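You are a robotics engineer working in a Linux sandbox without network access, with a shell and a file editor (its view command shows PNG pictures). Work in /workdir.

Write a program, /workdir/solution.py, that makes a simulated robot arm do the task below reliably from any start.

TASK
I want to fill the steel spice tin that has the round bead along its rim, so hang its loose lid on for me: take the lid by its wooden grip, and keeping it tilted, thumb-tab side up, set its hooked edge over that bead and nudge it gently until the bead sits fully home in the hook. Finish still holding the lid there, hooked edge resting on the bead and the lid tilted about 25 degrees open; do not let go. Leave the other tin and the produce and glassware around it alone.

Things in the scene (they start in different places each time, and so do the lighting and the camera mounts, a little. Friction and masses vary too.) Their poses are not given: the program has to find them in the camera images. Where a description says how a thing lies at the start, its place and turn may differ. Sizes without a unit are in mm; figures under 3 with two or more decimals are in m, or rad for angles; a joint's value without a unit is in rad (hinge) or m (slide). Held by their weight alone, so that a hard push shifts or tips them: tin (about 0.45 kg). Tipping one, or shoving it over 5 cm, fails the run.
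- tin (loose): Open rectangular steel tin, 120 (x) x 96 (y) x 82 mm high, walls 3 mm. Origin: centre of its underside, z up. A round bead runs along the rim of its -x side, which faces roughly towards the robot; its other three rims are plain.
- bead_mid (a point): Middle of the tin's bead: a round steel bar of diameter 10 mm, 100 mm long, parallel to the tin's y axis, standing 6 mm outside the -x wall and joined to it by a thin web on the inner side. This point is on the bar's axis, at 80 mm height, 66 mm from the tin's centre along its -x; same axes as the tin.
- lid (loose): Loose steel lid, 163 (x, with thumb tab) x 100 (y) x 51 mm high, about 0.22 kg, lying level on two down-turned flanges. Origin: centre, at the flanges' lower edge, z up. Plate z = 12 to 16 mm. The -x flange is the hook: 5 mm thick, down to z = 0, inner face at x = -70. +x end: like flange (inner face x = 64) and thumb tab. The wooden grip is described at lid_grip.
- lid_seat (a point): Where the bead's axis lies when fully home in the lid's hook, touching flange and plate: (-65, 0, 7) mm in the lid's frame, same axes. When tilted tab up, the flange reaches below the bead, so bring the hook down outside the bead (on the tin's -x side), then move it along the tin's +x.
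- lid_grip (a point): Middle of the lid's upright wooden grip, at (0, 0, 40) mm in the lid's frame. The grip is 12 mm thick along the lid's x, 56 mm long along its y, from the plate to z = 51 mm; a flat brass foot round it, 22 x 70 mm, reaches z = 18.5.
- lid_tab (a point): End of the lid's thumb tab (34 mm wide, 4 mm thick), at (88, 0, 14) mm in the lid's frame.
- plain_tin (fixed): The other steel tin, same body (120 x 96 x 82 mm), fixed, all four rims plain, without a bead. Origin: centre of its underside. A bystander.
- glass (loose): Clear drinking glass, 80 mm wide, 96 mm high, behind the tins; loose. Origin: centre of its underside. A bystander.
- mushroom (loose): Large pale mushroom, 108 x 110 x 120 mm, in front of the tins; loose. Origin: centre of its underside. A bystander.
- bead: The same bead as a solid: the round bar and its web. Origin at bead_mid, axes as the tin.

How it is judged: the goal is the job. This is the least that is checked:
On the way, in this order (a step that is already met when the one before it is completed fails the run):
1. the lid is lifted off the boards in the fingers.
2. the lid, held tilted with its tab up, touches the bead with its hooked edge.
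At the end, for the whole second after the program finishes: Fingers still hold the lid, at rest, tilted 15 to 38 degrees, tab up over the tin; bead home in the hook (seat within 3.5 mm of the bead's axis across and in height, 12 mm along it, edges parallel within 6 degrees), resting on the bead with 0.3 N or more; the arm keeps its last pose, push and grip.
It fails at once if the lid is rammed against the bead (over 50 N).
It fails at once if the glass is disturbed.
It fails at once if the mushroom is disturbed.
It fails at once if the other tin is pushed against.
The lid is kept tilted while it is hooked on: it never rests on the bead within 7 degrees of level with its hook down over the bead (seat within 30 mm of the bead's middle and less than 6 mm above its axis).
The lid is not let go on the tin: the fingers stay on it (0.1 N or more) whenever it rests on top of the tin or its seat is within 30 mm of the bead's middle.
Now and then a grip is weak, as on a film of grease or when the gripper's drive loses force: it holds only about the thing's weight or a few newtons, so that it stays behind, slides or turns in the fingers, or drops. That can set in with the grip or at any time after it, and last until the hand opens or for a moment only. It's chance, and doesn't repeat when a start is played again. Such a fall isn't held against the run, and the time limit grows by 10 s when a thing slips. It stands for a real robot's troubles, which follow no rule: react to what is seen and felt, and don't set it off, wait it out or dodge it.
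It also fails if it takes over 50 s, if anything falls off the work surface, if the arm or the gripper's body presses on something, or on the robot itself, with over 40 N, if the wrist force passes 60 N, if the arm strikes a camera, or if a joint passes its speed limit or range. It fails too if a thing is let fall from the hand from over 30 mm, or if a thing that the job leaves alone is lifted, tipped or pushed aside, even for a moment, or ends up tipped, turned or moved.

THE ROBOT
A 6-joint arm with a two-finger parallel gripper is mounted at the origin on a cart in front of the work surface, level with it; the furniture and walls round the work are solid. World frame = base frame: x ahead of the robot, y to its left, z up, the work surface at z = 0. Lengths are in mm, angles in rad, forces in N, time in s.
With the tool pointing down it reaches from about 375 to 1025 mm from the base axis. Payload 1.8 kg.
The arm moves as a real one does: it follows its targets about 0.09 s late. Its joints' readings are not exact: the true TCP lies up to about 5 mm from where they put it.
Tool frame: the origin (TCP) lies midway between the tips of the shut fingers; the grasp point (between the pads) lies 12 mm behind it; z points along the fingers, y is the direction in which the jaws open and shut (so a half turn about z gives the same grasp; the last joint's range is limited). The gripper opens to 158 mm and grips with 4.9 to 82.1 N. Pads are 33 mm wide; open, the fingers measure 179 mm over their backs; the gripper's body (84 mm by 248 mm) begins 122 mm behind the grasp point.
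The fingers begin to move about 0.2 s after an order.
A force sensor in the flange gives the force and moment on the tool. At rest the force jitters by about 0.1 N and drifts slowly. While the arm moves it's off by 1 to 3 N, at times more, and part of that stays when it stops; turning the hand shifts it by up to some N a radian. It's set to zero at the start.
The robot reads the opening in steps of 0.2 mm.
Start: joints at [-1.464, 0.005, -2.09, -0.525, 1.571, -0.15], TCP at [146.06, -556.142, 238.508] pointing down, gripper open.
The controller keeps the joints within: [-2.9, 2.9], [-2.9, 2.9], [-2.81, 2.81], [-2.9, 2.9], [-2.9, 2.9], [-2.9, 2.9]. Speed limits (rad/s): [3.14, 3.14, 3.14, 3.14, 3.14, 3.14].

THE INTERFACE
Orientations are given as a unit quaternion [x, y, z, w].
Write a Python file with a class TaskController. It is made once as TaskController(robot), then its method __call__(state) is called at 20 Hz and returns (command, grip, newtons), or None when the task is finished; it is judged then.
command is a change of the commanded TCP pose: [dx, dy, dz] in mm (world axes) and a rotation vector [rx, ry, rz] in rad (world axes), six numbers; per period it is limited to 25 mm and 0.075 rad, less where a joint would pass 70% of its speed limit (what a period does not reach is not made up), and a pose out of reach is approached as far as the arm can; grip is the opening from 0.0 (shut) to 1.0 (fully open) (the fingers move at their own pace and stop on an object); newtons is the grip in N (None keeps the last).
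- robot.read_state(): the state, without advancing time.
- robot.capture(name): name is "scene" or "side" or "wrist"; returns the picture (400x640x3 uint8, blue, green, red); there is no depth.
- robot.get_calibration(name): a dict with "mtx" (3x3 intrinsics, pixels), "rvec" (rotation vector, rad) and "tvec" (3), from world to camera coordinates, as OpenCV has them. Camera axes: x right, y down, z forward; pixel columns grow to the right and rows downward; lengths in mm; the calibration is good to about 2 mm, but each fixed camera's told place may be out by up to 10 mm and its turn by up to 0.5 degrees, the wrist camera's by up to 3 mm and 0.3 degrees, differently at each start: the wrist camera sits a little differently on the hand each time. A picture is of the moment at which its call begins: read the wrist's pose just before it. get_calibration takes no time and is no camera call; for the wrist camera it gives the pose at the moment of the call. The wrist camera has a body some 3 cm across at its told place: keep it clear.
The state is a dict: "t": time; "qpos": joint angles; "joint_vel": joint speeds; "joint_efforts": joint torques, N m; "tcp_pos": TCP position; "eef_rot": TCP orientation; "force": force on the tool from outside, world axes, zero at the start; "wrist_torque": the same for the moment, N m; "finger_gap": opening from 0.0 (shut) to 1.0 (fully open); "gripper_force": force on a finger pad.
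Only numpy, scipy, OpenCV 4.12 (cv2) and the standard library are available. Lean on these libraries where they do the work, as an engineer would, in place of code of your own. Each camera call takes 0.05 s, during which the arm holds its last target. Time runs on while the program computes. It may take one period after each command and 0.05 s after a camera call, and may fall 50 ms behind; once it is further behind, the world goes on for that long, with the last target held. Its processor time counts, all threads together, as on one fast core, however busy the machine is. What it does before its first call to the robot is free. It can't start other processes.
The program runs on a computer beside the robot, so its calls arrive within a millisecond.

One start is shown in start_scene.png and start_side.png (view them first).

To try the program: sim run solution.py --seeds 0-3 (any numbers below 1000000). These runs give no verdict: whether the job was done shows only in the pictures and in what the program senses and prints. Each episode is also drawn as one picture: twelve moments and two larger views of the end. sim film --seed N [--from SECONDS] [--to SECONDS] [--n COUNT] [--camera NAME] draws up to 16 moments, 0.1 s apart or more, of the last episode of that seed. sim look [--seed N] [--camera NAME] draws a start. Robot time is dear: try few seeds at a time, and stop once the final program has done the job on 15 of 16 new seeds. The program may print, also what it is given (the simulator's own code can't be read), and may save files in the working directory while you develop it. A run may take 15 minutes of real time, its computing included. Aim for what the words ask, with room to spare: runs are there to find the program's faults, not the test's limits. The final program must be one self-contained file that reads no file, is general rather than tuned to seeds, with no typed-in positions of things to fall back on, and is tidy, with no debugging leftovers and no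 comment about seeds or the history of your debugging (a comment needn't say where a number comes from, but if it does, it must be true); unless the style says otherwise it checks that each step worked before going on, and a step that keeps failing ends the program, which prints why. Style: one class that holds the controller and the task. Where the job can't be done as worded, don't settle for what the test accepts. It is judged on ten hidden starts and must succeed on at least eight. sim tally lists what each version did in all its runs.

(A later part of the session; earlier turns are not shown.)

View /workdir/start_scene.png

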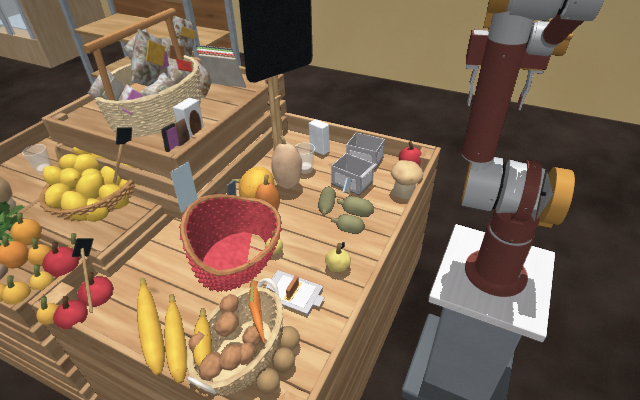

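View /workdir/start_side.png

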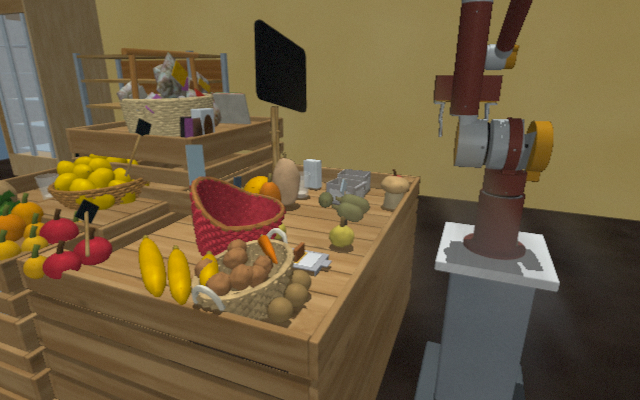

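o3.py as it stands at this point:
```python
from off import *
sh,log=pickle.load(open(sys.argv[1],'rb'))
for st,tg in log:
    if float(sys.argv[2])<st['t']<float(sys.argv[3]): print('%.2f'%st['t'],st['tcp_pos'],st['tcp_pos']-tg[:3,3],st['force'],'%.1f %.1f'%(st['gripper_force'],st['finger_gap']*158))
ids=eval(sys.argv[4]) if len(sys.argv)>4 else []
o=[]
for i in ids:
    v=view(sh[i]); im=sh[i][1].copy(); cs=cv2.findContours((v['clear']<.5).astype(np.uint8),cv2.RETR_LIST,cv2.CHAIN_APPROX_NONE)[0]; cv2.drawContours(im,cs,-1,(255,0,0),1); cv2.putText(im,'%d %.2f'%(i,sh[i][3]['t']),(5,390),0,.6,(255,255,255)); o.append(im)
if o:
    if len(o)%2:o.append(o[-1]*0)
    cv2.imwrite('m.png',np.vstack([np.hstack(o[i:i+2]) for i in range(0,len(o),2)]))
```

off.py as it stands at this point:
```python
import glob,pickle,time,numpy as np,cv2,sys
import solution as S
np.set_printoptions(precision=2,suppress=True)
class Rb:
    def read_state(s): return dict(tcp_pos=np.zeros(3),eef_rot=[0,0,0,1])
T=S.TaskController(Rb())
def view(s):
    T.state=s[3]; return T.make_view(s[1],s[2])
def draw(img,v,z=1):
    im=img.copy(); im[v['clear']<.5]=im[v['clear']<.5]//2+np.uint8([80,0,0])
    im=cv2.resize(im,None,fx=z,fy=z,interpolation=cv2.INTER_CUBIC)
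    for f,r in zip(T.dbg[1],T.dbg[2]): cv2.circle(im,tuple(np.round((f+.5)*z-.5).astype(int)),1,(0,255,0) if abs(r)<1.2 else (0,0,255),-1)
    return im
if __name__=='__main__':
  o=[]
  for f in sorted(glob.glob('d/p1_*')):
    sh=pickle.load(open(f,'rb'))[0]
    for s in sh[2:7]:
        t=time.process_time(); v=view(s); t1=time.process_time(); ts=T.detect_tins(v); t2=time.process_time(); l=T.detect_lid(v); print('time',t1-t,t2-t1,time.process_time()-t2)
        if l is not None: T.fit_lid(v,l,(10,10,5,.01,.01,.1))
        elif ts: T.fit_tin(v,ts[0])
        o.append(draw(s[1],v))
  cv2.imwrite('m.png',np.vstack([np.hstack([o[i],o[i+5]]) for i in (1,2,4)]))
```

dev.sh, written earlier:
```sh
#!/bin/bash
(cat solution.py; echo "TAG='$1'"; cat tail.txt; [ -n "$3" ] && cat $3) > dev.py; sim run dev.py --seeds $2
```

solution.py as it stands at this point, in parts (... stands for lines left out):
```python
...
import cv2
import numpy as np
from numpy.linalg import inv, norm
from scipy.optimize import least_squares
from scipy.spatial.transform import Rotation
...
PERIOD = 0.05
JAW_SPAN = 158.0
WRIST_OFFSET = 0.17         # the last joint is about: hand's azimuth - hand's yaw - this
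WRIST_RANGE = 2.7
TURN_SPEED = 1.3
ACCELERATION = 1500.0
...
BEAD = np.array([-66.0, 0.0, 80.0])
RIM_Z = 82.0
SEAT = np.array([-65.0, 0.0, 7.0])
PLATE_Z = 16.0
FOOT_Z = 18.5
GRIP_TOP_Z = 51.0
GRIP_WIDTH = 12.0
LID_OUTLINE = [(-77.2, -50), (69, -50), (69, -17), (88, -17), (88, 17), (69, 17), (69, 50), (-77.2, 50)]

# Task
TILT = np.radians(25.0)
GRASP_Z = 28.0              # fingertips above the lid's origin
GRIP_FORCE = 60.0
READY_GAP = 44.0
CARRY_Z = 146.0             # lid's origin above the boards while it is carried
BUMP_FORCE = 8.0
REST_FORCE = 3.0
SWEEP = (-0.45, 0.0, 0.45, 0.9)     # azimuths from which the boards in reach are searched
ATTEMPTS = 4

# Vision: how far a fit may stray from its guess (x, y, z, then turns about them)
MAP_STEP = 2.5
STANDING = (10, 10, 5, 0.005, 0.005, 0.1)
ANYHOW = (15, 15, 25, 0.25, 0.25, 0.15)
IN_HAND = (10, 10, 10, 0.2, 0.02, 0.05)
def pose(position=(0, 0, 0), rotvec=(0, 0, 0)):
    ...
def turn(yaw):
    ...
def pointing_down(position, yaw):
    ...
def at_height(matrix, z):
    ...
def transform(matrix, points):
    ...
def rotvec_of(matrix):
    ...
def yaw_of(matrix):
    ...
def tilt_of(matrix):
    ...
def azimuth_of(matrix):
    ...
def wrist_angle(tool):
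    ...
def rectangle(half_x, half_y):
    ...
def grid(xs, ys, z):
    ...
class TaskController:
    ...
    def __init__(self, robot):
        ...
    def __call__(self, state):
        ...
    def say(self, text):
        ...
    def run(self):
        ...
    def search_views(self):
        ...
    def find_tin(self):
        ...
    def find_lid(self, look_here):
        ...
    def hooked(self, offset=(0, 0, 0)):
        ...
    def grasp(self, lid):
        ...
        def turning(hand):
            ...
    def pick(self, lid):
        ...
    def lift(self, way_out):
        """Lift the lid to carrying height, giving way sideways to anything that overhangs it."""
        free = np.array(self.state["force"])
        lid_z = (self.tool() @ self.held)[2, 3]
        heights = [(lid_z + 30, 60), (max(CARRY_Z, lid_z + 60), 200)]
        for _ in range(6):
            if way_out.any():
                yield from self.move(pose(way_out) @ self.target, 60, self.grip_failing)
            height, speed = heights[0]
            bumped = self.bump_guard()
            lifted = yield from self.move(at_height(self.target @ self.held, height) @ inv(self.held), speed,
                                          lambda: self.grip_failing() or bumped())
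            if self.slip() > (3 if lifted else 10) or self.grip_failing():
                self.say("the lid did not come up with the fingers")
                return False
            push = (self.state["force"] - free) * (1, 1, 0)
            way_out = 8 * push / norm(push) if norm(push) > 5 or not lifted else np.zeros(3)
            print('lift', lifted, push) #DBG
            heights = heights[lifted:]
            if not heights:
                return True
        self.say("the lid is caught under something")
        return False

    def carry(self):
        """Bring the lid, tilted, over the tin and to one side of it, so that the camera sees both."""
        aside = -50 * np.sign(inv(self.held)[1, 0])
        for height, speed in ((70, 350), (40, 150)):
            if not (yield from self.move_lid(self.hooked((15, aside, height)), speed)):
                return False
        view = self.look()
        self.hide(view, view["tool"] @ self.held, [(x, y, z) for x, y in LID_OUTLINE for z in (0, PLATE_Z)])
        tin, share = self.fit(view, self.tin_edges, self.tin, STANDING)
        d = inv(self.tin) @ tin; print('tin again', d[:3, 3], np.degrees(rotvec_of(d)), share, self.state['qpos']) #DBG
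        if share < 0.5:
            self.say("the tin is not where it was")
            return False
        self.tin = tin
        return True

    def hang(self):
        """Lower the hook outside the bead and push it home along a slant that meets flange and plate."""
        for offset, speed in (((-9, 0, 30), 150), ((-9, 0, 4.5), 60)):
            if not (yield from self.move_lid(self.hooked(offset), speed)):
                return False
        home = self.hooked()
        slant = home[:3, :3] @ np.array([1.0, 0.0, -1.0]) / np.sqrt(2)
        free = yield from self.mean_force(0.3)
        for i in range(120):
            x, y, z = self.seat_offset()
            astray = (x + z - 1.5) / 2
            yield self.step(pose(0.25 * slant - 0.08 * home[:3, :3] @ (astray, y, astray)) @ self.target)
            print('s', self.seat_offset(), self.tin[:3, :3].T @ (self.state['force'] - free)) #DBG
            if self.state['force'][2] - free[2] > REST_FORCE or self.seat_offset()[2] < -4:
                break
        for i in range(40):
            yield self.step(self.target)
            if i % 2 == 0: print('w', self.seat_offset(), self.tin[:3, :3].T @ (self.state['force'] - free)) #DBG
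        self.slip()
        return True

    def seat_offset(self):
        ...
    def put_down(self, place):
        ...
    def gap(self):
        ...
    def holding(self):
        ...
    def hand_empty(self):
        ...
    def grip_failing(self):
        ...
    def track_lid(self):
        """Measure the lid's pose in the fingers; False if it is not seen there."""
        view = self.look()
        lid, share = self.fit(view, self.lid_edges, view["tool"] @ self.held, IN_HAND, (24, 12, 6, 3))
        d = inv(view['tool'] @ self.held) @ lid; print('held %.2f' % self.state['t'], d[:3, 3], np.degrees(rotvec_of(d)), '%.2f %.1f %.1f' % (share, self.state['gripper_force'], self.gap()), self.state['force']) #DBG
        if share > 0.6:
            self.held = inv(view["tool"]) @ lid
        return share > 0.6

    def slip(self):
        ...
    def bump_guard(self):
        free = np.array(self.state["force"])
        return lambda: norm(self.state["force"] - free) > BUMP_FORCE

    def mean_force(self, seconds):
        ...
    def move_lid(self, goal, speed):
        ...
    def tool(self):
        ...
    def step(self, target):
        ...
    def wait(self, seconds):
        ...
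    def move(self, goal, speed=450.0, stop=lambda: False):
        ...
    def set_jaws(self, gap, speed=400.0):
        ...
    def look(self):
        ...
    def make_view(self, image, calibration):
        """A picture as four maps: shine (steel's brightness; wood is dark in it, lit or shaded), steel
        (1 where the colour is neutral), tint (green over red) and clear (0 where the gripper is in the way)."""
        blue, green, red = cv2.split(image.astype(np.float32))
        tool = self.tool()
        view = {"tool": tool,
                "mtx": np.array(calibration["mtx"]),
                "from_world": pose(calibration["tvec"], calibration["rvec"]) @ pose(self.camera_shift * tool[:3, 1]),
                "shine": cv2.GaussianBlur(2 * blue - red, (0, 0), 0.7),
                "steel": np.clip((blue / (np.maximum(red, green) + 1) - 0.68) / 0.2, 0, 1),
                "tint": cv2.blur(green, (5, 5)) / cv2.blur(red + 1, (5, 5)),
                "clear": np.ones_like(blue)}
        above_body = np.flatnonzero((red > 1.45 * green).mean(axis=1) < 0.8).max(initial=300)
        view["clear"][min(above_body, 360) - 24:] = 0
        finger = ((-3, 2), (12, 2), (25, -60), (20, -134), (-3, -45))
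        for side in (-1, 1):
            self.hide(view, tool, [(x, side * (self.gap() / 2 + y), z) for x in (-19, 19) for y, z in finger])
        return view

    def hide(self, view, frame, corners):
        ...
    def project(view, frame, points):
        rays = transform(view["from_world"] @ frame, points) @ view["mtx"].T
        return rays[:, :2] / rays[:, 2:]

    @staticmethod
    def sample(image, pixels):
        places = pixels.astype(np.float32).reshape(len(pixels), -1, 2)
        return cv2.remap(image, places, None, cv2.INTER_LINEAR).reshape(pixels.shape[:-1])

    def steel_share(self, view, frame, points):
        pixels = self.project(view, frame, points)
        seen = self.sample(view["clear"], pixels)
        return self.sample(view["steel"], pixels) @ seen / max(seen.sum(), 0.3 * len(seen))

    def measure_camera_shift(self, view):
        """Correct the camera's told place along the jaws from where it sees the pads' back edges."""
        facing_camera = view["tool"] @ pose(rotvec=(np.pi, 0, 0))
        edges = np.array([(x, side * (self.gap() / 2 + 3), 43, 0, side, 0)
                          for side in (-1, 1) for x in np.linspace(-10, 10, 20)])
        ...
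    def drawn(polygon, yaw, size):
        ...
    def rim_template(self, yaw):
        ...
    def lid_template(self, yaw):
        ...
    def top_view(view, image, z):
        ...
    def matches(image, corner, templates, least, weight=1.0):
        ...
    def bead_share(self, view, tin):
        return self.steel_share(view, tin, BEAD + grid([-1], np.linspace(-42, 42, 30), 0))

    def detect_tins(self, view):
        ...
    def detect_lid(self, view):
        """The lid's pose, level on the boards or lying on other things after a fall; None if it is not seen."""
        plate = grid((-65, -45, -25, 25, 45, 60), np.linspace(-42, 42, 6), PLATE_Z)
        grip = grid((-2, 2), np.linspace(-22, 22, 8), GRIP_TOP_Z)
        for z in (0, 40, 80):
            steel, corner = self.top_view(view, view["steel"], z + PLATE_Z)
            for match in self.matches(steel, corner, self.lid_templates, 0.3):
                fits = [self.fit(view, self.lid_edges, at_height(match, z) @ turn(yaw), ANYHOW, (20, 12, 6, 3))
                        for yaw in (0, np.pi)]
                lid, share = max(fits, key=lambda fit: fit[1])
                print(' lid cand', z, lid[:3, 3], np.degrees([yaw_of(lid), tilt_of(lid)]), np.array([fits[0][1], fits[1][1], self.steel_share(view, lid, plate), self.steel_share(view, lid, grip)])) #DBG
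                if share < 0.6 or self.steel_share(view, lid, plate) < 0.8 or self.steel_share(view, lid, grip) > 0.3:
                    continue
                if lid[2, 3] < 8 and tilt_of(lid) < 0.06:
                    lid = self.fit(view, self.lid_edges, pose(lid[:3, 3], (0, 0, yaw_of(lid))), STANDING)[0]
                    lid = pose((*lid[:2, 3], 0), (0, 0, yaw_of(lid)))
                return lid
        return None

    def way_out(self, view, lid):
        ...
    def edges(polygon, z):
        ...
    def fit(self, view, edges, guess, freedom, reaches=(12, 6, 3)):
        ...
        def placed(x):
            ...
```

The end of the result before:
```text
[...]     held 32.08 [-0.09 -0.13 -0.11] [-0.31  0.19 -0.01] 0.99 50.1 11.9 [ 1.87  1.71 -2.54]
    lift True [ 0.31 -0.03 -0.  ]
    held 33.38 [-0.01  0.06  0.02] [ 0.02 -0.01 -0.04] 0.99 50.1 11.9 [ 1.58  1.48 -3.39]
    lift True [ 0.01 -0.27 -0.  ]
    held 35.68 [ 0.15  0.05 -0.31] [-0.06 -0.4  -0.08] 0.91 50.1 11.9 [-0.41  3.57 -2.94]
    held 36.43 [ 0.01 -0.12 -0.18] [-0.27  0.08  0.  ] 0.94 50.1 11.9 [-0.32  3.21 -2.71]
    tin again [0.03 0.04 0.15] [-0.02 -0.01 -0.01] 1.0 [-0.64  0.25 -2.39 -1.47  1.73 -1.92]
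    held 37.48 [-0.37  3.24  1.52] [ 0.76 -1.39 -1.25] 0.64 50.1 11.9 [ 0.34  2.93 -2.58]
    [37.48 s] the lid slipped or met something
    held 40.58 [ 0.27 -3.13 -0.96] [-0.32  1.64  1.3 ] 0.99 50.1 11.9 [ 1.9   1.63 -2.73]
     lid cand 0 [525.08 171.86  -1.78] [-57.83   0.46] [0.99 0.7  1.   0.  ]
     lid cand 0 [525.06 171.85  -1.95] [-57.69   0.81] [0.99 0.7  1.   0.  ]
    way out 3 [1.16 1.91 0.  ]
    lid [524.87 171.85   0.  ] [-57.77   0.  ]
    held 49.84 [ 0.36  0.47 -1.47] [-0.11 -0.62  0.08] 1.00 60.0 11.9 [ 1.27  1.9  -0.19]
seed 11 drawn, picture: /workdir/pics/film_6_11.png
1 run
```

```bash
cd /workdir; python3 - <<'E'
s=open('solution.py').read()
def rep(a,b,n=1):
    global s
    assert s.count(a)>=1,a
    s=s.replace(a,b)
rep('''        lid, share = self.fit(view, self.lid_edges, view["tool"] @ self.held, IN_HAND, (24, 12, 6, 3))
''','''        expected = view["tool"] @ self.held
        lid, share = self.fit(view, self.lid_edges, expected, IN_HAND, (2.5, 2))
        moved, moved_share = self.fit(view, self.lid_edges, expected, IN_HAND, (24, 12, 6, 3))
        print('   narrow/wide %.2f %.2f' % (share, moved_share), end=' ') #DBG
        if moved_share > share + 0.15:
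            lid, share = moved, moved_share
''')
rep('''        if share > 0.6:
            self.held = inv(view["tool"]) @ lid
        return share > 0.6''','''        if share > 0.5:
            self.held = inv(view["tool"]) @ lid
        return share > 0.5''')
open('solution.py','w').write(s)
t=open('tail.txt').read()
t=t.replace("        if r is None:","        if r is None or (state['t']>49.5 and not hasattr(s,'_sv')):\n            s._sv=1")
open('tail.txt','w').write(t)
E
./dev.sh c 0
```

```text
seed 0: stopped at 50.00 s: out of time (50.0 s, 0.48 s of it while the program computed)
  peaks (forces smoothed over 0.04 s; joint_speed as a share of its limit): {'wrist_N': 4.0, 'joint_speed': 0.32}
  printed:
    tin [ 533.09 -194.68    2.68] -15.274335728639416 0.9619565217391305 1.0 1.0190074704934928
     lid cand 0 [ 524.22 -255.58   64.71] [-105.51   18.  ] [0.4  0.23 0.86 0.  ]
     lid cand 40 [ 524.31 -255.44   65.14] [-105.59   18.72] [0.41 0.27 0.86 0.  ]
     lid cand 40 [ 525.05 -188.88   53.21] [160.11  18.91] [0.54 0.54 1.   1.  ]
     lid cand 80 [ 534.47 -254.55   67.66] [-102.49   25.76] [0.38 0.27 0.89 0.  ]
     lid cand 40 [ 515.37 -210.57   11.56] [164.62   2.16] [0.41 0.23 1.   1.  ]
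     lid cand 80 [ 526.37 -148.55  149.66] [164.88   4.1 ] [0.66 0.42 0.78 0.  ]
     lid cand 80 [ 686.48 -270.13   95.9 ] [-90.91  12.34] [0.28 0.24 0.46 0.78]
     lid cand 0 [424.11 291.77   1.34] [157.16   1.03] [0.92 0.72 1.   0.  ]
     lid cand 0 [425.3  290.53   0.35] [157.1    0.04] [1.   0.68 1.   0.  ]
    way out 0 [0. 0. 0.]
    lid [425.29 290.51   0.  ] [157.11   0.  ]
       narrow/wide 1.00 1.00 held 12.97 [ 0.29 -0.2   0.78] [ 0.58 -0.18  0.07] 1.00 60.0 11.9 [-5.24 -8.41  0.02]
       narrow/wide 1.00 1.00 held 14.12 [ 0.05 -0.22 -0.01] [-0.38 -0.1   0.12] 1.00 60.0 11.9 [-5.98 -8.61 -2.44]
    lift True [-0.74 -0.2  -0.  ]
       narrow/wide 1.00 1.00 held 15.43 [-0.   -0.05 -0.06] [-0.08 -0.08 -0.  ] 1.00 60.0 11.9 [-5.63 -9.15 -2.55]
    lift True [-0.38 -0.74 -0.  ]
       narrow/wide 0.99 0.99 held 17.68 [0.01 0.03 0.05] [-0.36  0.02 -0.1 ] 0.99 60.0 11.9 [-6.15 -2.1  -2.63]
    [17.68 s] the lid slipped or met something
       narrow/wide 1.00 1.00 held 20.43 [-0.   -0.04 -0.04] [0.17 0.01 0.06] 1.00 60.0 11.9 [-5.49 -9.85 -2.72]
     lid cand 0 [425.38 291.65   0.54] [157.2    0.42] [1.   0.64 1.   0.  ]
     lid cand 0 [425.19 291.26   0.11] [157.04   0.52] [1.   0.67 1.   0.  ]
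    way out 0 [0. 0. 0.]
    lid [425.27 291.32   0.  ] [157.11   0.  ]
       narrow/wide 1.00 1.00 held 29.62 [ 0.33 -0.64  0.73] [ 0.14 -0.09  0.17] 1.00 60.0 11.9 [-5.27 -8.75 -0.36]
       narrow/wide 1.00 1.00 held 30.77 [ 0.1  -0.14  0.12] [-0.14  0.2  -0.  ] 1.00 60.0 11.9 [-5.2  -8.58 -2.17]
    lift True [ 0.07  0.17 -0.  ]
       narrow/wide 1.00 1.00 held 32.08 [ 0.02 -0.06  0.01] [ 0.06 -0.15 -0.12] 1.00 60.0 11.9 [-5.52 -8.62 -2.31]
    lift True [-0.25  0.14 -0.  ]
       narrow/wide 0.98 0.98 held 34.62 [0.01 0.   0.05] [-0.11  0.11  0.07] 0.98 60.0 11.9 [-3.69 -0.13 -1.02]
    [34.62 s] the lid slipped or met something
       narrow/wide 1.00 1.00 held 37.77 [-0.01 -0.02 -0.03] [ 0.06 -0.08 -0.07] 1.00 60.0 11.9 [-5.64 -9.71 -1.7 ]
     lid cand 0 [425.92 290.97   0.04] [157.29   0.66] [0.99 0.66 1.   0.  ]
     lid cand 0 [425.99 290.92   0.62] [157.18   0.46] [1.   0.66 1.   0.  ]
    way out 0 [0. 0. 0.]
    lid [425.95 290.96   0.  ] [157.14   0.  ]
       narrow/wide 1.00 1.00 held 47.08 [ 0.23 -0.2   0.77] [ 0.64 -0.1   0.05] 1.00 60.0 11.9 [-5.26 -9.01 -0.24]
       narrow/wide 1.00 0.99 held 48.23 [ 0.05 -0.04  0.05] [-0.08  0.06  0.01] 1.00 60.0 11.9 [-5.8  -9.33 -2.45]
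    lift True [-0.54 -0.32 -0.  ]
       narrow/wide 1.00 0.99 held 49.53 [ 0.   -0.06 -0.1 ] [-0.22 -0.16 -0.02] 1.00 60.0 11.9 [-6.04 -9.04 -2.62]
    lift True [-0.78 -0.03 -0.  ]
    saved c_18671143
seed 0 drawn, picture: /workdir/pics/film_7_0.png
1 run
```

```bash
cd /workdir; python3 - <<'E'
s=open('solution.py').read()
def rep(a,b,n=1):
    global s
    assert s.count(a)>=1,a
    s=s.replace(a,b)
rep('''        free = np.array(self.state["force"])
        return lambda: norm(self.state["force"] - free) > BUMP_FORCE
''','''        """A test for contact from now on; it allows for the shift that turning the hand gives the reading."""
        free, start = np.array(self.state["force"]), inv(self.tool())
        return lambda: norm(self.state["force"] - free) > BUMP_FORCE + SHIFT_PER_RAD * norm(rotvec_of(start @ self.tool()))
''')
rep("BUMP_FORCE = 8.0","BUMP_FORCE = 8.0\nSHIFT_PER_RAD = 6.0")
rep('''    def steel_share(self, view, frame, points):
        pixels = self.project(view, frame, points)
        seen = self.sample(view["clear"], pixels)
        return self.sample(view["steel"], pixels) @ seen / max(seen.sum(), 0.3 * len(seen))
''','''    def share(self, view, image, frame, points):
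        """Mean of a map over those of a thing's points that are in sight; low if few are."""
        pixels = self.project(view, frame, points)
        seen = self.sample(view["clear"], pixels)
        return self.sample(image, pixels) @ seen / max(seen.sum(), 0.4 * len(seen))
''')
rep('self.steel_share(view, tin, BEAD','self.share(view, view["steel"], tin, BEAD')
a=s.index("                print(' lid cand'"); b=s.index("                if lid[2, 3] < 8 and")
s=s[:a]+'''                looks = min(self.share(view, view["steel"], lid, plate), self.share(view, 1 - view["steel"], lid, grip))
                if share > .55: print(' lid cand', z, lid[:3, 3], np.degrees([yaw_of(lid), tilt_of(lid)]), np.array([fits[0][1], fits[1][1], looks])) #DBG
                if share < 0.6 or looks < 0.8 or not -15 < lid[2, 3] < 110:
                    continue
'''+s[b:]
open('solution.py','w').write(s)
t=open('tail.txt').read()
t+='''    def put_down(s, place):
        if STOP: raise RuntimeError('dev stop')
        return super().put_down(place)
STOP=False
'''
open('tail.txt','w').write(t)
E
echo STOP=True > stop.txt; ./dev.sh c 0 stop.txt
```

```text
seed 0: ran (22.38 s, 0.38 s of it while the program computed)
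  peaks (forces smoothed over 0.04 s; joint_speed as a share of its limit): {'wrist_N': 20.58, 'joint_speed': 0.43}
  printed:
    tin [ 533.08 -194.68    2.63] -15.277699144473935 0.9402173913043478 1.0 1.0190074704934928
     lid cand 0 [424.04 291.75   1.24] [157.13   0.85] [0.92 0.71 1.  ]
     lid cand 0 [425.29 290.5    0.29] [157.07   0.06] [1.   0.67 1.  ]
    way out 0 [0. 0. 0.]
    lid [425.28 290.5    0.  ] [157.07   0.  ]
       narrow/wide 0.99 0.99 held 12.98 [ 0.36 -0.27  0.74] [ 0.47 -0.22  0.05] 0.99 60.0 11.9 [-5.54 -8.28  0.43]
       narrow/wide 0.99 0.99 held 14.13 [ 0.12 -0.05  0.15] [-0.11  0.03 -0.  ] 0.99 60.0 11.9 [-5.79 -8.63 -2.5 ]
    lift True [-0.24 -0.35 -0.  ]
       narrow/wide 0.99 0.99 held 15.43 [-0.02 -0.01 -0.06] [-0.05 -0.08 -0.01] 0.99 60.0 11.9 [-6.01 -8.97 -2.86]
    lift True [-0.46 -0.69 -0.  ]
       narrow/wide 0.78 0.76 held 19.38 [-0.05 -0.01  0.13] [0.12 0.12 0.1 ] 0.78 60.0 11.9 [ 1.95 -0.4  -1.13]
       narrow/wide 0.81 0.82 held 20.13 [ 0.11  0.03 -0.06] [0.16 0.11 0.06] 0.81 60.0 11.9 [ 8.46 -2.87  1.45]
    tin again [2.64 1.25 0.43] [-0.01 -0.01 -0.16] 0.9120879120879121 [-0.45  0.17 -2.55 -1.59  1.64  1.41]
       narrow/wide 0.90 0.90 held 21.03 [-0.14 -0.17 -0.05] [-0.32 -0.22  0.  ] 0.90 60.0 11.9 [ 2.   -1.15 -0.84]
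    [21.03 s] the lid slipped or met something
    [21.03 s] giving up: dev stop
    saved c_18772161
seed 0 drawn, picture: /workdir/pics/film_8_0.png
1 run
```

```bash
cd /workdir; python3 o3.py d/c_18772161.pkl 19 21.1 [-4,-3,-2,-1] | cut -c1-110; sim film --seed 0 --from 18.5 --to 21 --n 6 --camera side
```

View /workdir/m.png

```text
19.03 [ 546.77 -145.22  198.3 ] [ 0.51 -0.11  0.51] [ 2.24 -1.21 -1.27] 60.0 11.9
19.08 [ 546.8  -145.45  198.09] [ 0.54 -0.34  0.3 ] [ 2.2  -1.03 -1.37] 60.0 11.9
19.13 [ 546.89 -145.55  198.07] [ 0.63 -0.44  0.27] [ 2.66 -0.9  -1.26] 60.0 11.9
19.18 [ 547.03 -145.7   198.2 ] [ 0.77 -0.59  0.41] [ 1.99 -1.03 -0.84] 60.0 11.9
19.23 [ 547.09 -145.76  198.24] [ 0.83 -0.65  0.44] [ 2.26 -0.2  -0.74] 60.0 11.9
19.28 [ 547.11 -145.76  198.17] [ 0.85 -0.65  0.38] [ 1.96 -0.57 -1.23] 60.0 11.9
19.33 [ 547.13 -145.81  198.15] [ 0.87 -0.7   0.35] [ 1.85 -0.63 -1.81] 60.0 11.9
19.38 [ 547.17 -145.85  198.16] [ 0.91 -0.74  0.37] [ 1.95 -0.4  -1.13] 60.0 11.9
19.48 [ 547.22 -145.89  198.16] [ 0.1  -0.08  1.69] [ 1.84 -0.53 -2.08] 60.0 11.9
19.53 [ 547.86 -146.07  198.37] [ 0.86 -0.38  6.27] [ 1.66 -0.41 -0.95] 60.0 11.9
19.58 [ 549.7  -146.77  198.14] [ 2.87 -1.23 12.02] [ 3.03 -0.02  0.45] 60.0 11.9
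19.63 [ 551.09 -147.82  195.34] [ 4.45 -2.44 15.71] [ 2.81 -0.52  2.22] 60.0 11.9
19.68 [ 550.66 -147.88  188.72] [ 4.19 -2.65 15.05] [ 2.19 -1.07 -0.04] 60.0 11.9
19.73 [ 549.48 -147.28  180.59] [ 3.14 -2.16 11.27] [ 1.84 -0.48 -1.  ] 60.0 11.9
19.78 [ 548.6  -147.18  173.9 ] [ 2.3  -2.1   6.22] [ 5.4  -2.84 -2.95] 60.0 11.9
19.83 [ 549.68 -147.59  171.43] [ 3.38 -2.51  3.76] [ 5.46 -2.5  -0.62] 60.0 11.9
19.88 [ 549.92 -147.54  170.49] [ 3.62 -2.46  2.82] [ 5.74 -2.16  0.48] 60.0 11.9
19.93 [ 549.83 -147.44  170.64] [ 3.53 -2.36  2.97] [ 6.73 -2.1  -0.22] 60.0 11.9
19.98 [ 549.7  -147.42  170.73] [ 3.39 -2.34  3.06] [ 7.51 -2.95  1.12] 60.0 11.9
20.03 [ 549.61 -147.45  170.72] [ 3.31 -2.37  3.05] [ 8.57 -3.18  1.23] 60.0 11.9
20.08 [ 549.6  -147.39  170.78] [ 3.3  -2.31  3.11] [ 8.38 -2.68  1.12] 60.0 11.9
20.13 [ 549.59 -147.43  170.74] [ 3.29 -2.35  3.06] [ 8.46 -2.87  1.45] 60.0 11.9
20.28 [ 549.6  -147.41  170.76] [0.86 0.92 0.32] [ 8.36 -3.25  1.28] 60.0 11.9
20.33 [ 549.54 -147.41  170.8 ] [3.16 3.4  1.16] [ 9.77 -3.31  1.08] 60.0 11.9
20.38 [ 549.29 -147.33  171.1 ] [6.43 7.18 2.66] [12.61 -2.5   1.21] 60.1 11.9
20.43 [ 548.7  -147.98  171.59] [10.18 11.11  4.63] [15.67 -0.79  3.27] 60.1 11.9
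20.48 [ 547.1  -151.35  172.18] [13.42 12.84  6.88] [17.83 -1.18  5.95] 60.1 11.9
20.53 [ 544.17 -157.38  172.65] [13.51  9.99  8.38] [19.04 -4.68  8.08] 60.2 11.9
20.58 [ 541.7  -162.04  172.7 ] [12.84  7.23  9.04] [21.67 -5.02  8.53] 60.5 11.9
20.63 [ 539.87 -164.81  172.63] [12.09  5.58  9.34] [21.82 -5.31  8.15] 60.6 11.9
20.68 [ 530.63 -168.7   164.93] [3.49 2.37 1.85] [ 1.03 -6.65 -2.29] 60.0 11.9
20.73 [ 523.84 -166.02  156.86] [-3.3   5.05 -6.21] [-1.47 -0.64 -9.95] 60.0 11.9
20.78 [ 524.24 -165.42  158.63] [-2.91  5.65 -4.44] [-0.6   0.    0.03] 60.0 11.9
20.83 [ 525.61 -166.84  160.05] [-1.54  4.23 -3.03] [ 4.76 -2.51  2.04] 60.0 11.9
20.88 [ 523.52 -166.84  158.19] [-3.62  4.23 -4.88] [ 0.22 -2.02 -2.56] 60.0 11.9
20.93 [ 523.82 -165.97  158.07] [-3.33  5.1  -5.  ] [ 1.43  0.08 -3.97] 60.0 11.9
20.98 [ 524.92 -167.29  159.97] [-2.22  3.78 -3.1 ] [ 2.95 -2.43  0.99] 60.0 11.9
21.03 [ 524.33 -167.4   159.75] [-2.82  3.67 -3.32] [ 2.   -1.15 -0.84] 60.0 11.9
picture: /workdir/pics/part_0_0.png
```

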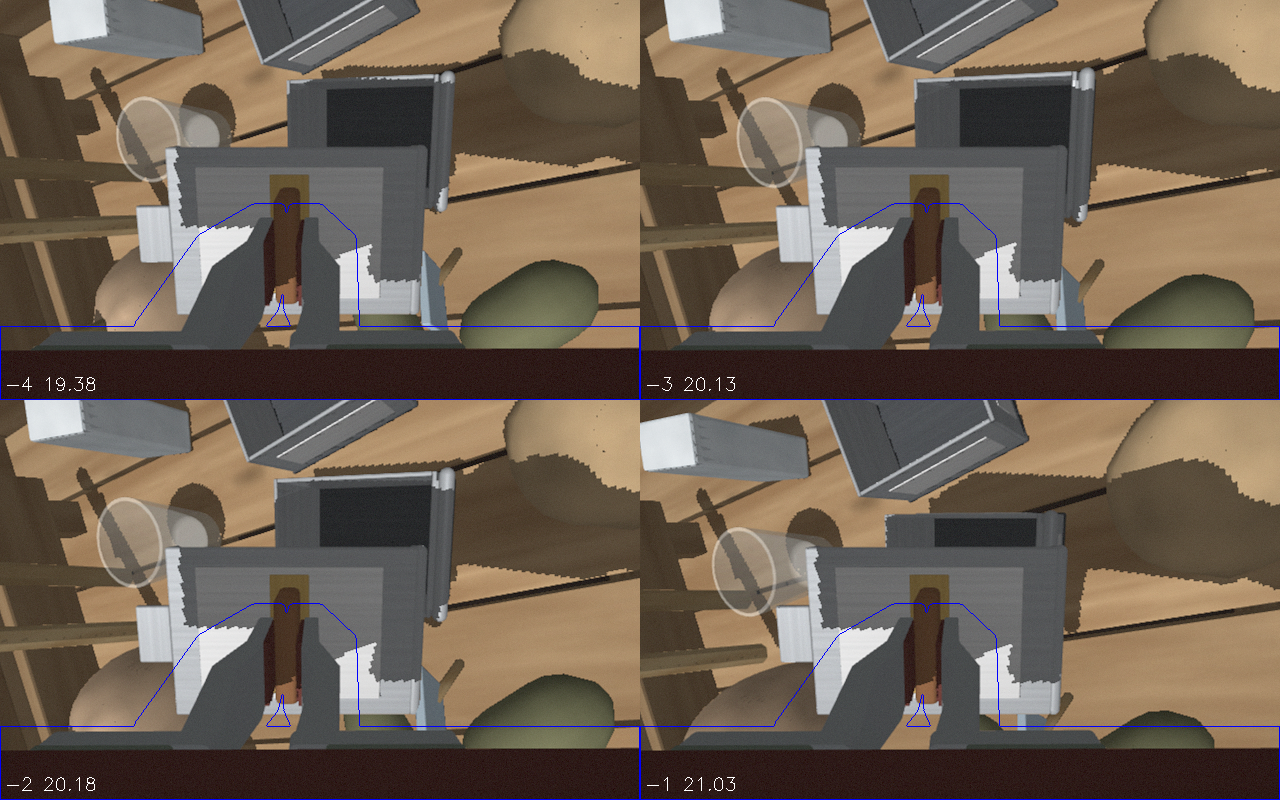

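```bash
cd /workdir; python3 - <<'E'
s=open('solution.py').read()
def rep(a,b,n=1):
    global s
    assert s.count(a)>=1,a
    s=s.replace(a,b)
rep('''        for height, speed in ((70, 350), (40, 150)):
            if not (yield from self.move_lid(self.hooked((15, aside, height)), speed)):
                return False
''','''        if not (yield from self.move_lid(self.hooked((20, aside, HOVER_Z)), 350)):
            return False
''')
rep("(((-9, 0, 30), 150), ((-9, 0, 4.5), 60))","(((-9, 0, HOVER_Z - 5), 200), ((-9, 0, 5), 70))")
rep("BUMP_FORCE = 8.0","HOVER_Z = 70.0              # seat above the bead while the tin is measured\nBUMP_FORCE = 8.0")
open('solution.py','w').write(s)
E
./dev.sh c 0 stop.txt
```

```text
seed 0: ran (29.33 s, 0.43 s of it while the program computed)
  peaks (forces smoothed over 0.04 s; joint_speed as a share of its limit): {'wrist_N': 3.72, 'joint_speed': 0.32}
  printed:
    tin [ 533.08 -194.68    2.63] -15.277699144473935 0.9402173913043478 1.0 1.0190074704934928
     lid cand 80 [ 525.92 -151.48  142.89] [164.93   2.04] [0.65 0.33 0.  ]
     lid cand 0 [423.91 291.77   0.78] [157.14   0.79] [0.92 0.71 1.  ]
     lid cand 0 [425.33 290.52   0.35] [157.1    0.09] [1.   0.66 1.  ]
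    way out 0 [0. 0. 0.]
    lid [425.3 290.5   0. ] [157.11   0.  ]
       narrow/wide 1.00 1.00 held 13.03 [ 0.21 -0.39  0.6 ] [ 0.09 -0.32  0.1 ] 1.00 60.0 11.9 [-5.02 -8.57  0.3 ]
       narrow/wide 1.00 1.00 held 14.18 [ 0.05 -0.11  0.19] [0.06 0.1  0.12] 1.00 60.0 11.9 [-5.75 -8.65 -1.97]
    lift True [-0.73 -0.09 -0.  ]
       narrow/wide 1.00 1.00 held 15.48 [ 0.02 -0.05 -0.03] [-0.03  0.   -0.03] 1.00 60.0 11.9 [-6.64 -8.84 -2.72]
    lift True [-1.62 -0.27 -0.  ]
       narrow/wide 0.88 0.87 held 19.43 [ 0.02 -0.19  0.06] [-0.13  0.13 -0.09] 0.88 60.0 11.9 [ 2.21 -0.33 -0.99]
    tin again [2.8  0.99 0.56] [-0.01 -0.04 -0.13] 0.7047619047619048 [-0.45  0.07 -2.52 -1.45  1.65  1.41]
       narrow/wide 0.90 0.88 held 20.38 [-0.05 -0.01  0.06] [-0.07  0.   -0.04] 0.90 60.0 11.9 [ 2.5  -1.15 -1.23]
       narrow/wide 0.74 0.70 held 22.08 [-0.02  0.11 -0.05] [-0.2  -0.08 -0.01] 0.74 60.0 11.9 [ 2.19 -0.98 -0.37]
    s [-6.54  0.13  8.27] [-0.23 -0.48  0.08]
    s [-6.66  0.21  8.22] [ 0.01  0.14 -0.36]
    s [-6.42  0.1   8.29] [ 0.21 -0.23  0.03]
    s [-6.46  0.13  8.28] [ 0.02 -0.44 -0.25]
    s [-6.74  0.25  8.03] [ 0.28 -0.28 -0.28]
    s [-7.16  0.19  7.7 ] [-0.13 -0.23 -0.22]
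    s [-7.49  0.31  7.39] [ 0.49 -0.34 -0.61]
    s [-7.78  0.39  7.11] [0.41 0.55 0.17]
    s [-8.03  0.34  6.9 ] [-0.2   0.28 -0.29]
    s [-7.59  0.31  6.76] [-0.67  0.73 -0.54]
    s [-6.48 -0.09  6.82] [-0.4  -0.68 -0.15]
    s [-5.38 -0.41  6.87] [-0.22 -0.99  0.19]
    s [-4.59 -0.57  6.85] [-0.09 -0.79  0.04]
    s [-4.08 -0.8   6.75] [ 0.29 -0.71  0.06]
    s [-3.78 -0.85  6.54] [-0.67 -0.69 -0.45]
    s [-3.65 -0.86  6.27] [-0.47 -0.41  0.12]
    s [-3.61 -0.93  5.97] [-0.56 -0.71 -0.26]
    s [-3.57 -0.94  5.67] [-0.33 -0.11 -0.24]
    s [-3.52 -0.96  5.39] [-0.27 -0.39 -0.38]
    s [-3.45 -0.99  5.13] [-0.35 -0.61 -0.02]
    s [-3.31 -0.64  4.89] [-0.07 -0.01 -0.12]
    s [-3.19 -0.35  4.68] [-0.44  0.07 -0.19]
    s [-3.07 -0.16  4.47] [ 0.32 -0.43 -0.41]
    s [-2.88  0.12  4.28] [ 0.03 -0.9  -0.58]
    s [-2.46  0.28  4.2 ] [-0.96 -0.82  0.39]
    s [-2.02  0.35  4.12] [-0.3  -1.23  0.  ]
    s [-1.78  0.45  3.95] [ 0.1  -0.67  0.13]
    s [-1.66  0.52  3.75] [ 0.   -0.87 -0.26]
    s [-1.5   0.55  3.55] [-0.21 -0.66 -0.57]
    s [-1.34  0.55  3.35] [-0.01 -0.5  -0.69]
    s [-1.18  0.53  3.15] [-0.34 -0.75 -0.39]
    s [-1.02  0.49  2.95] [-0.16 -0.96 -0.81]
    s [-0.85  0.45  2.76] [ 0.14 -0.79 -0.76]
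    s [-0.68  0.4   2.57] [ 0.03 -0.45 -0.69]
    s [-0.68  0.33  2.34] [-0.36 -0.65 -0.45]
    s [-0.67  0.3   2.11] [-0.29 -0.59 -0.5 ]
    s [-0.64  0.27  1.89] [-0.2  -0.26 -0.57]
    s [-0.48  0.31  1.7 ] [-0.24 -0.97 -0.32]
    s [-0.26  0.27  1.54] [-0.6  -1.04 -0.46]
    s [-0.01  0.23  1.39] [-0.25 -0.95 -0.16]
    s [0.28 0.19 1.25] [-0.89 -0.62 -0.84]
    s [0.56 0.16 1.11] [-0.97 -0.76 -0.11]
    s [0.8  0.13 0.95] [-0.75 -0.28 -0.06]
    s [1.   0.11 0.78] [-1.25 -0.14 -0.51]
    s [1.19 0.1  0.6 ] [-1.47 -0.02 -0.05]
    s [1.37 0.08 0.42] [-1.84 -0.51 -0.02]
    s [1.52 0.01 0.23] [-1.99 -0.2  -0.25]
    s [ 1.68 -0.02  0.04] [-1.67 -0.04 -0.19]
    s [ 1.86 -0.02 -0.15] [-1.45 -0.12 -0.02]
    s [ 2.05 -0.01 -0.33] [-1.66 -0.02 -0.35]
    s [ 2.22 -0.01 -0.51] [-1.28 -0.45 -0.15]
    s [ 2.4  0.  -0.7] [-1.1  -0.19 -0.45]
    s [ 2.57  0.01 -0.89] [-1.43 -0.14 -0.91]
    s [ 2.74  0.02 -1.07] [-1.07 -0.26 -0.64]
    s [ 2.92  0.03 -1.25] [-1.25 -0.53 -0.7 ]
    s [ 3.08  0.03 -1.44] [-0.86 -0.81 -0.61]
    s [ 3.25  0.03 -1.62] [-1.15 -0.86 -0.26]
    s [ 3.43  0.04 -1.8 ] [-1.44 -0.27 -0.73]
    s [ 3.6   0.04 -1.99] [-1.11 -0.34 -0.82]
    s [ 3.78  0.03 -2.17] [-0.97 -0.2  -0.18]
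    s [ 3.95  0.03 -2.35] [-1.12 -0.25 -0.14]
    s [ 4.12  0.03 -2.53] [-1.35 -0.44  0.12]
    s [ 4.3   0.03 -2.71] [-0.57 -0.3  -0.6 ]
    s [ 4.47  0.02 -2.89] [-1.02 -0.72 -0.04]
    s [ 4.64  0.02 -3.07] [-1.29 -0.35 -0.3 ]
    s [ 4.81  0.02 -3.25] [-1.2  -0.54  0.65]
    s [ 4.99  0.02 -3.43] [-0.95 -0.05  0.39]
    s [ 5.16  0.02 -3.61] [-0.84 -0.65  0.41]
    s [ 5.34  0.01 -3.79] [-1.14 -0.38  0.07]
    s [ 5.51  0.01 -3.97] [-0.78 -0.79  0.37]
    s [ 5.68  0.01 -4.15] [-1.09 -0.37  0.66]
    w [ 5.86  0.01 -4.33] [-0.81 -0.46  0.75]
    w [ 5.99  0.01 -4.45] [-1.14 -0.53  0.09]
    w [ 5.99  0.01 -4.45] [-0.74 -0.73  0.39]
    w [ 5.99  0.01 -4.45] [-0.77 -0.47  0.4 ]
    w [ 5.99  0.01 -4.45] [-0.89 -0.4   0.25]
    w [ 5.99  0.01 -4.45] [-0.76 -0.57  0.49]
    w [ 5.99  0.01 -4.45] [-0.81 -0.39 -0.02]
    w [ 5.99  0.01 -4.45] [-0.88 -0.51  0.35]
    w [ 5.98  0.01 -4.45] [-0.88 -0.46  0.68]
    w [ 5.99  0.01 -4.45] [-0.68 -0.25  0.22]
    w [ 5.98  0.01 -4.45] [-0.79 -0.79  0.83]
    w [ 5.98  0.01 -4.45] [-0.87 -0.79  0.31]
    w [ 5.98  0.01 -4.45] [-1.12 -0.52  0.1 ]
    w [ 5.98  0.01 -4.45] [-1.03 -0.5   0.2 ]
    w [ 5.98  0.01 -4.45] [-0.71 -0.44  0.4 ]
    w [ 5.99  0.01 -4.45] [-0.87 -0.48  0.47]
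    w [ 5.99  0.01 -4.45] [-0.83 -0.31  0.29]
    w [ 5.98  0.01 -4.45] [-0.96 -0.41  0.36]
    w [ 5.98  0.01 -4.45] [-1.31 -0.49  0.17]
    w [ 5.99  0.01 -4.45] [-1.14 -0.77  0.64]
       narrow/wide 0.74 0.54 held 27.98 [-0.07  0.14 -0.16] [ 0.08 -0.17 -0.02] 0.74 60.0 11.9 [ 0.93 -1.11 -0.52]
    saved c_18851624
seed 0 drawn, picture: /workdir/pics/film_9_0.png
1 run
```

```bash
cd /workdir; cat > o7.py <<'E'
from off import *
sh,log=pickle.load(open(sys.argv[1],'rb'))
o=[cv2.resize(sh[i][1][50:330,100:540],None,fx=1.6,fy=1.6,interpolation=cv2.INTER_CUBIC) for i in (-4,-3,-2,-1)]
o=[(255*(i/255)**.6).astype(np.uint8) for i in o]
cv2.imwrite('m.png',np.vstack([np.hstack(o[:2]),np.hstack(o[2:])]))
E
python3 o7.py d/c_18851624.pkl
```

View /workdir/m.png

View /workdir/pics/film_9_0.png

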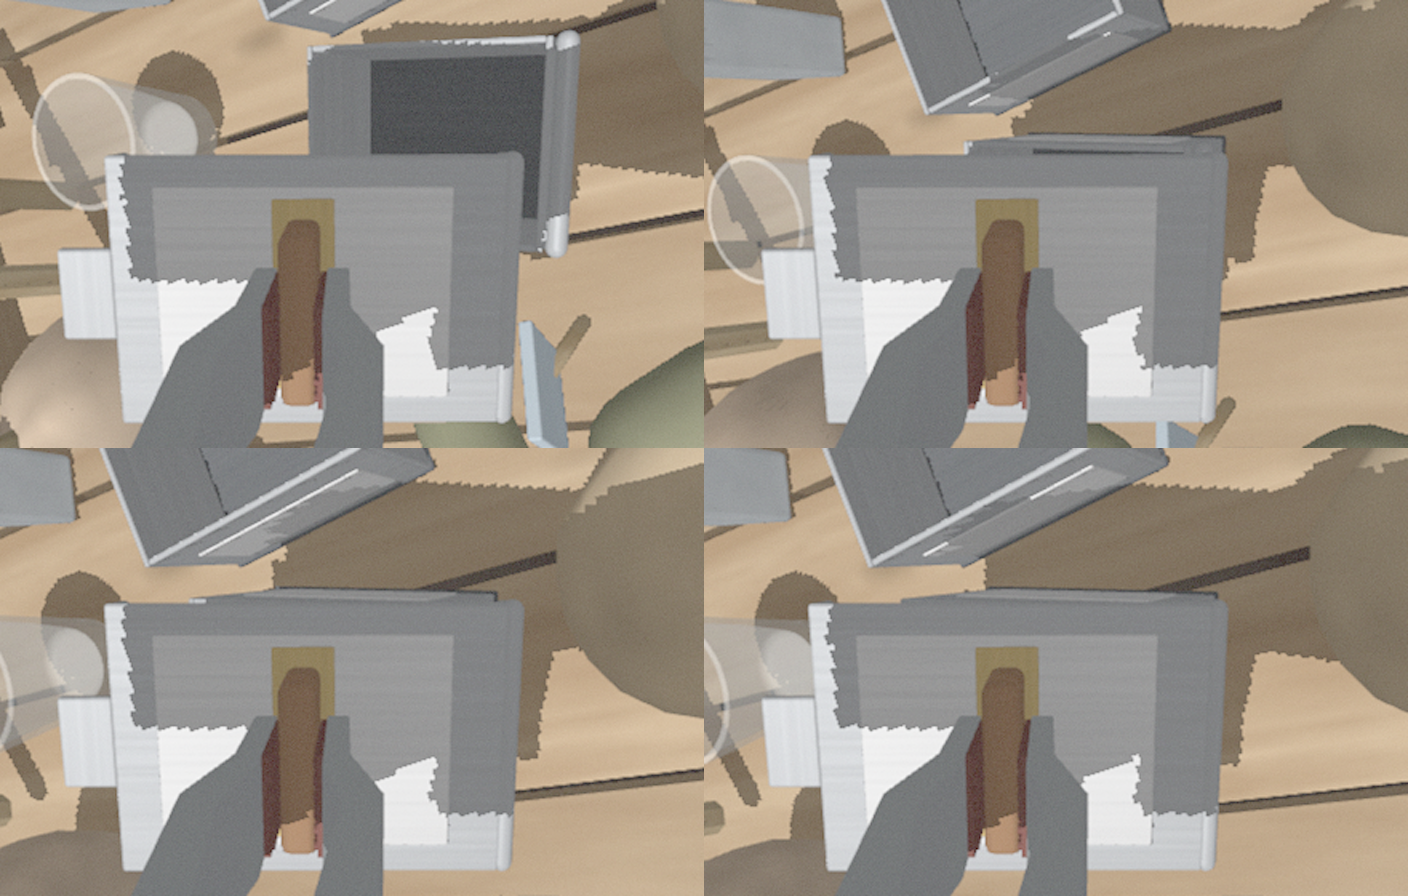

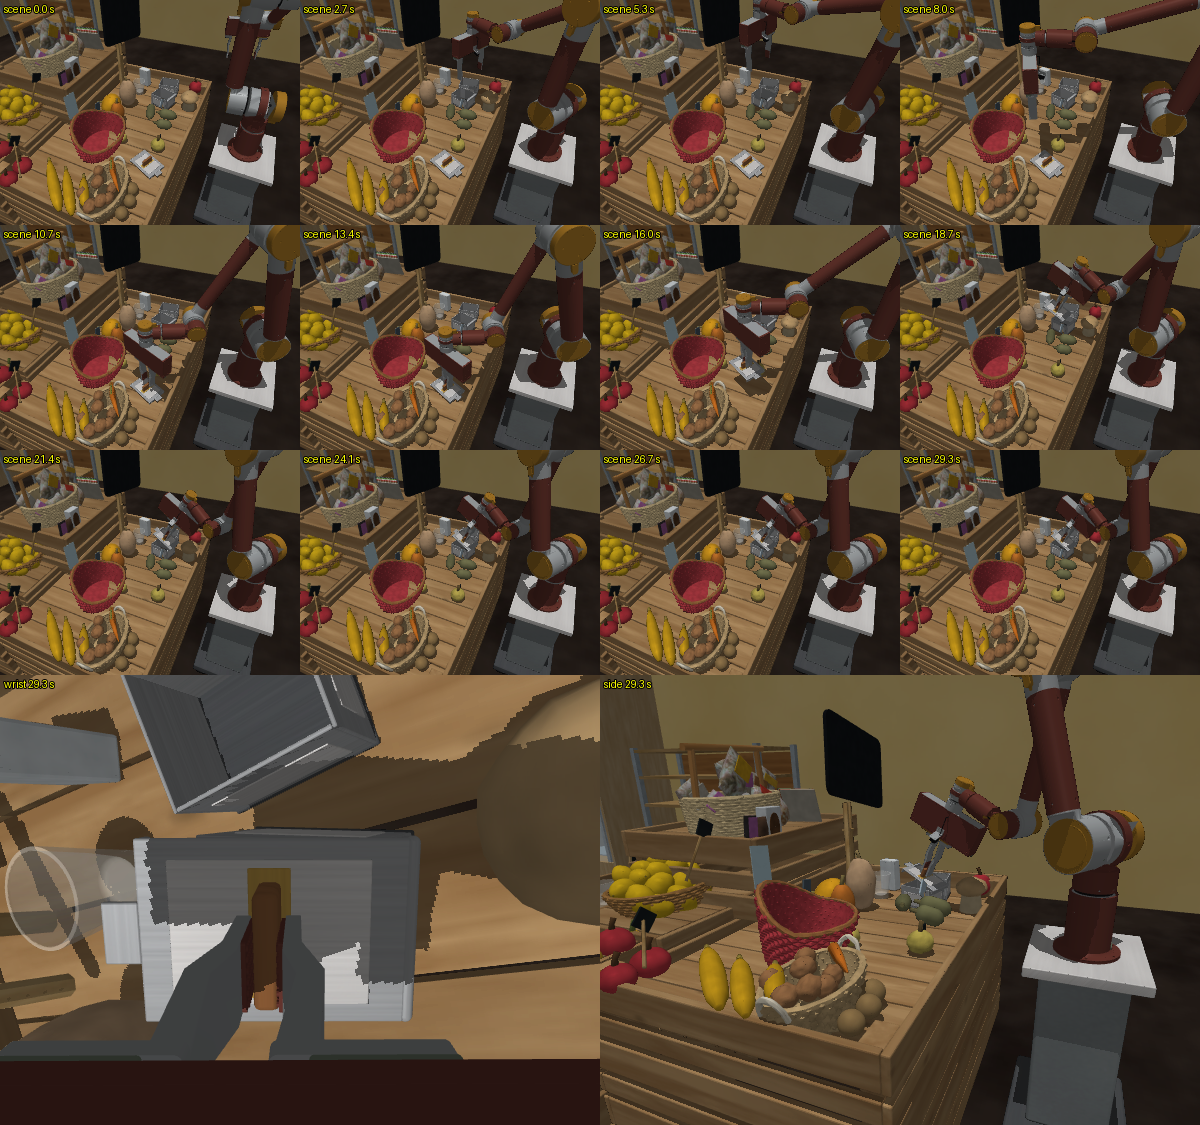

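```bash
cd /workdir; cat > o8.py <<'E'
from off import *
sh,log=pickle.load(open(sys.argv[1],'rb'))
T.camera_shift=1.02
v=view(sh[1]); tin=T.detect_tins(v)[0]; print(tin[:3,3])
v=view(sh[2]); tin,s=T.fit(v,T.tin_edges,tin,S.STANDING); print(tin[:3,3],s)
def rep():
    e=T.dbg[3]; r=T.dbg[2]
    for n,m in dict(xi0=e[:,0]==-57,xi1=e[:,0]==57,xo1=e[:,0]==60,yi0=e[:,1]==-45,yi1=e[:,1]==45,yo0=e[:,1]==-48,yo1=e[:,1]==48).items(): print(n,m.sum(),np.round(np.median(r[m]),2) if m.any() else '',end=' | ')
    print()
rep()
a=draw(sh[2][1],v,4)[160:1000,800:1600]
def tv(s,v,z):
    P=v['from_world']@tin@S.pose((-80,-60,z))@np.diag([.2,.2,1,1]); im=cv2.warpPerspective(s[1],v['mtx']@P[:3,[0,1,3]],(800,600),flags=18)
    return (255*(im/255)**.6).astype(np.uint8)
t1=tv(sh[2],v,82)
v=view(sh[-4]); 
l=T.detect_lid(view(sh[-9])) if 0 else None
t2=tv(sh[-4],v,82)
for t in t1,t2:
    for hx,hy in (60,48),(57,45): cv2.rectangle(t,((80-hx)*5,(60-hy)*5),((80+hx)*5,(60+hy)*5),(0,0,255))
    cv2.rectangle(t,(9*5,50),(19*5,550),(0,255,0))
cv2.imwrite('m.png',np.hstack([t1,t2]))
E
python3 o8.py d/c_18851624.pkl
```

View /workdir/m.png

```text
[ 532.71 -194.51    3.17]
[ 533.09 -194.67    2.63] 0.9402173913043478
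xi0 23 -0.12 | xi1 24 -0.32 | xo1 24 -0.2 | yi0 21 -0.21 | yi1 27 -0.18 | yo0 30 -0.15 | yo1 30 -0.32 |
```

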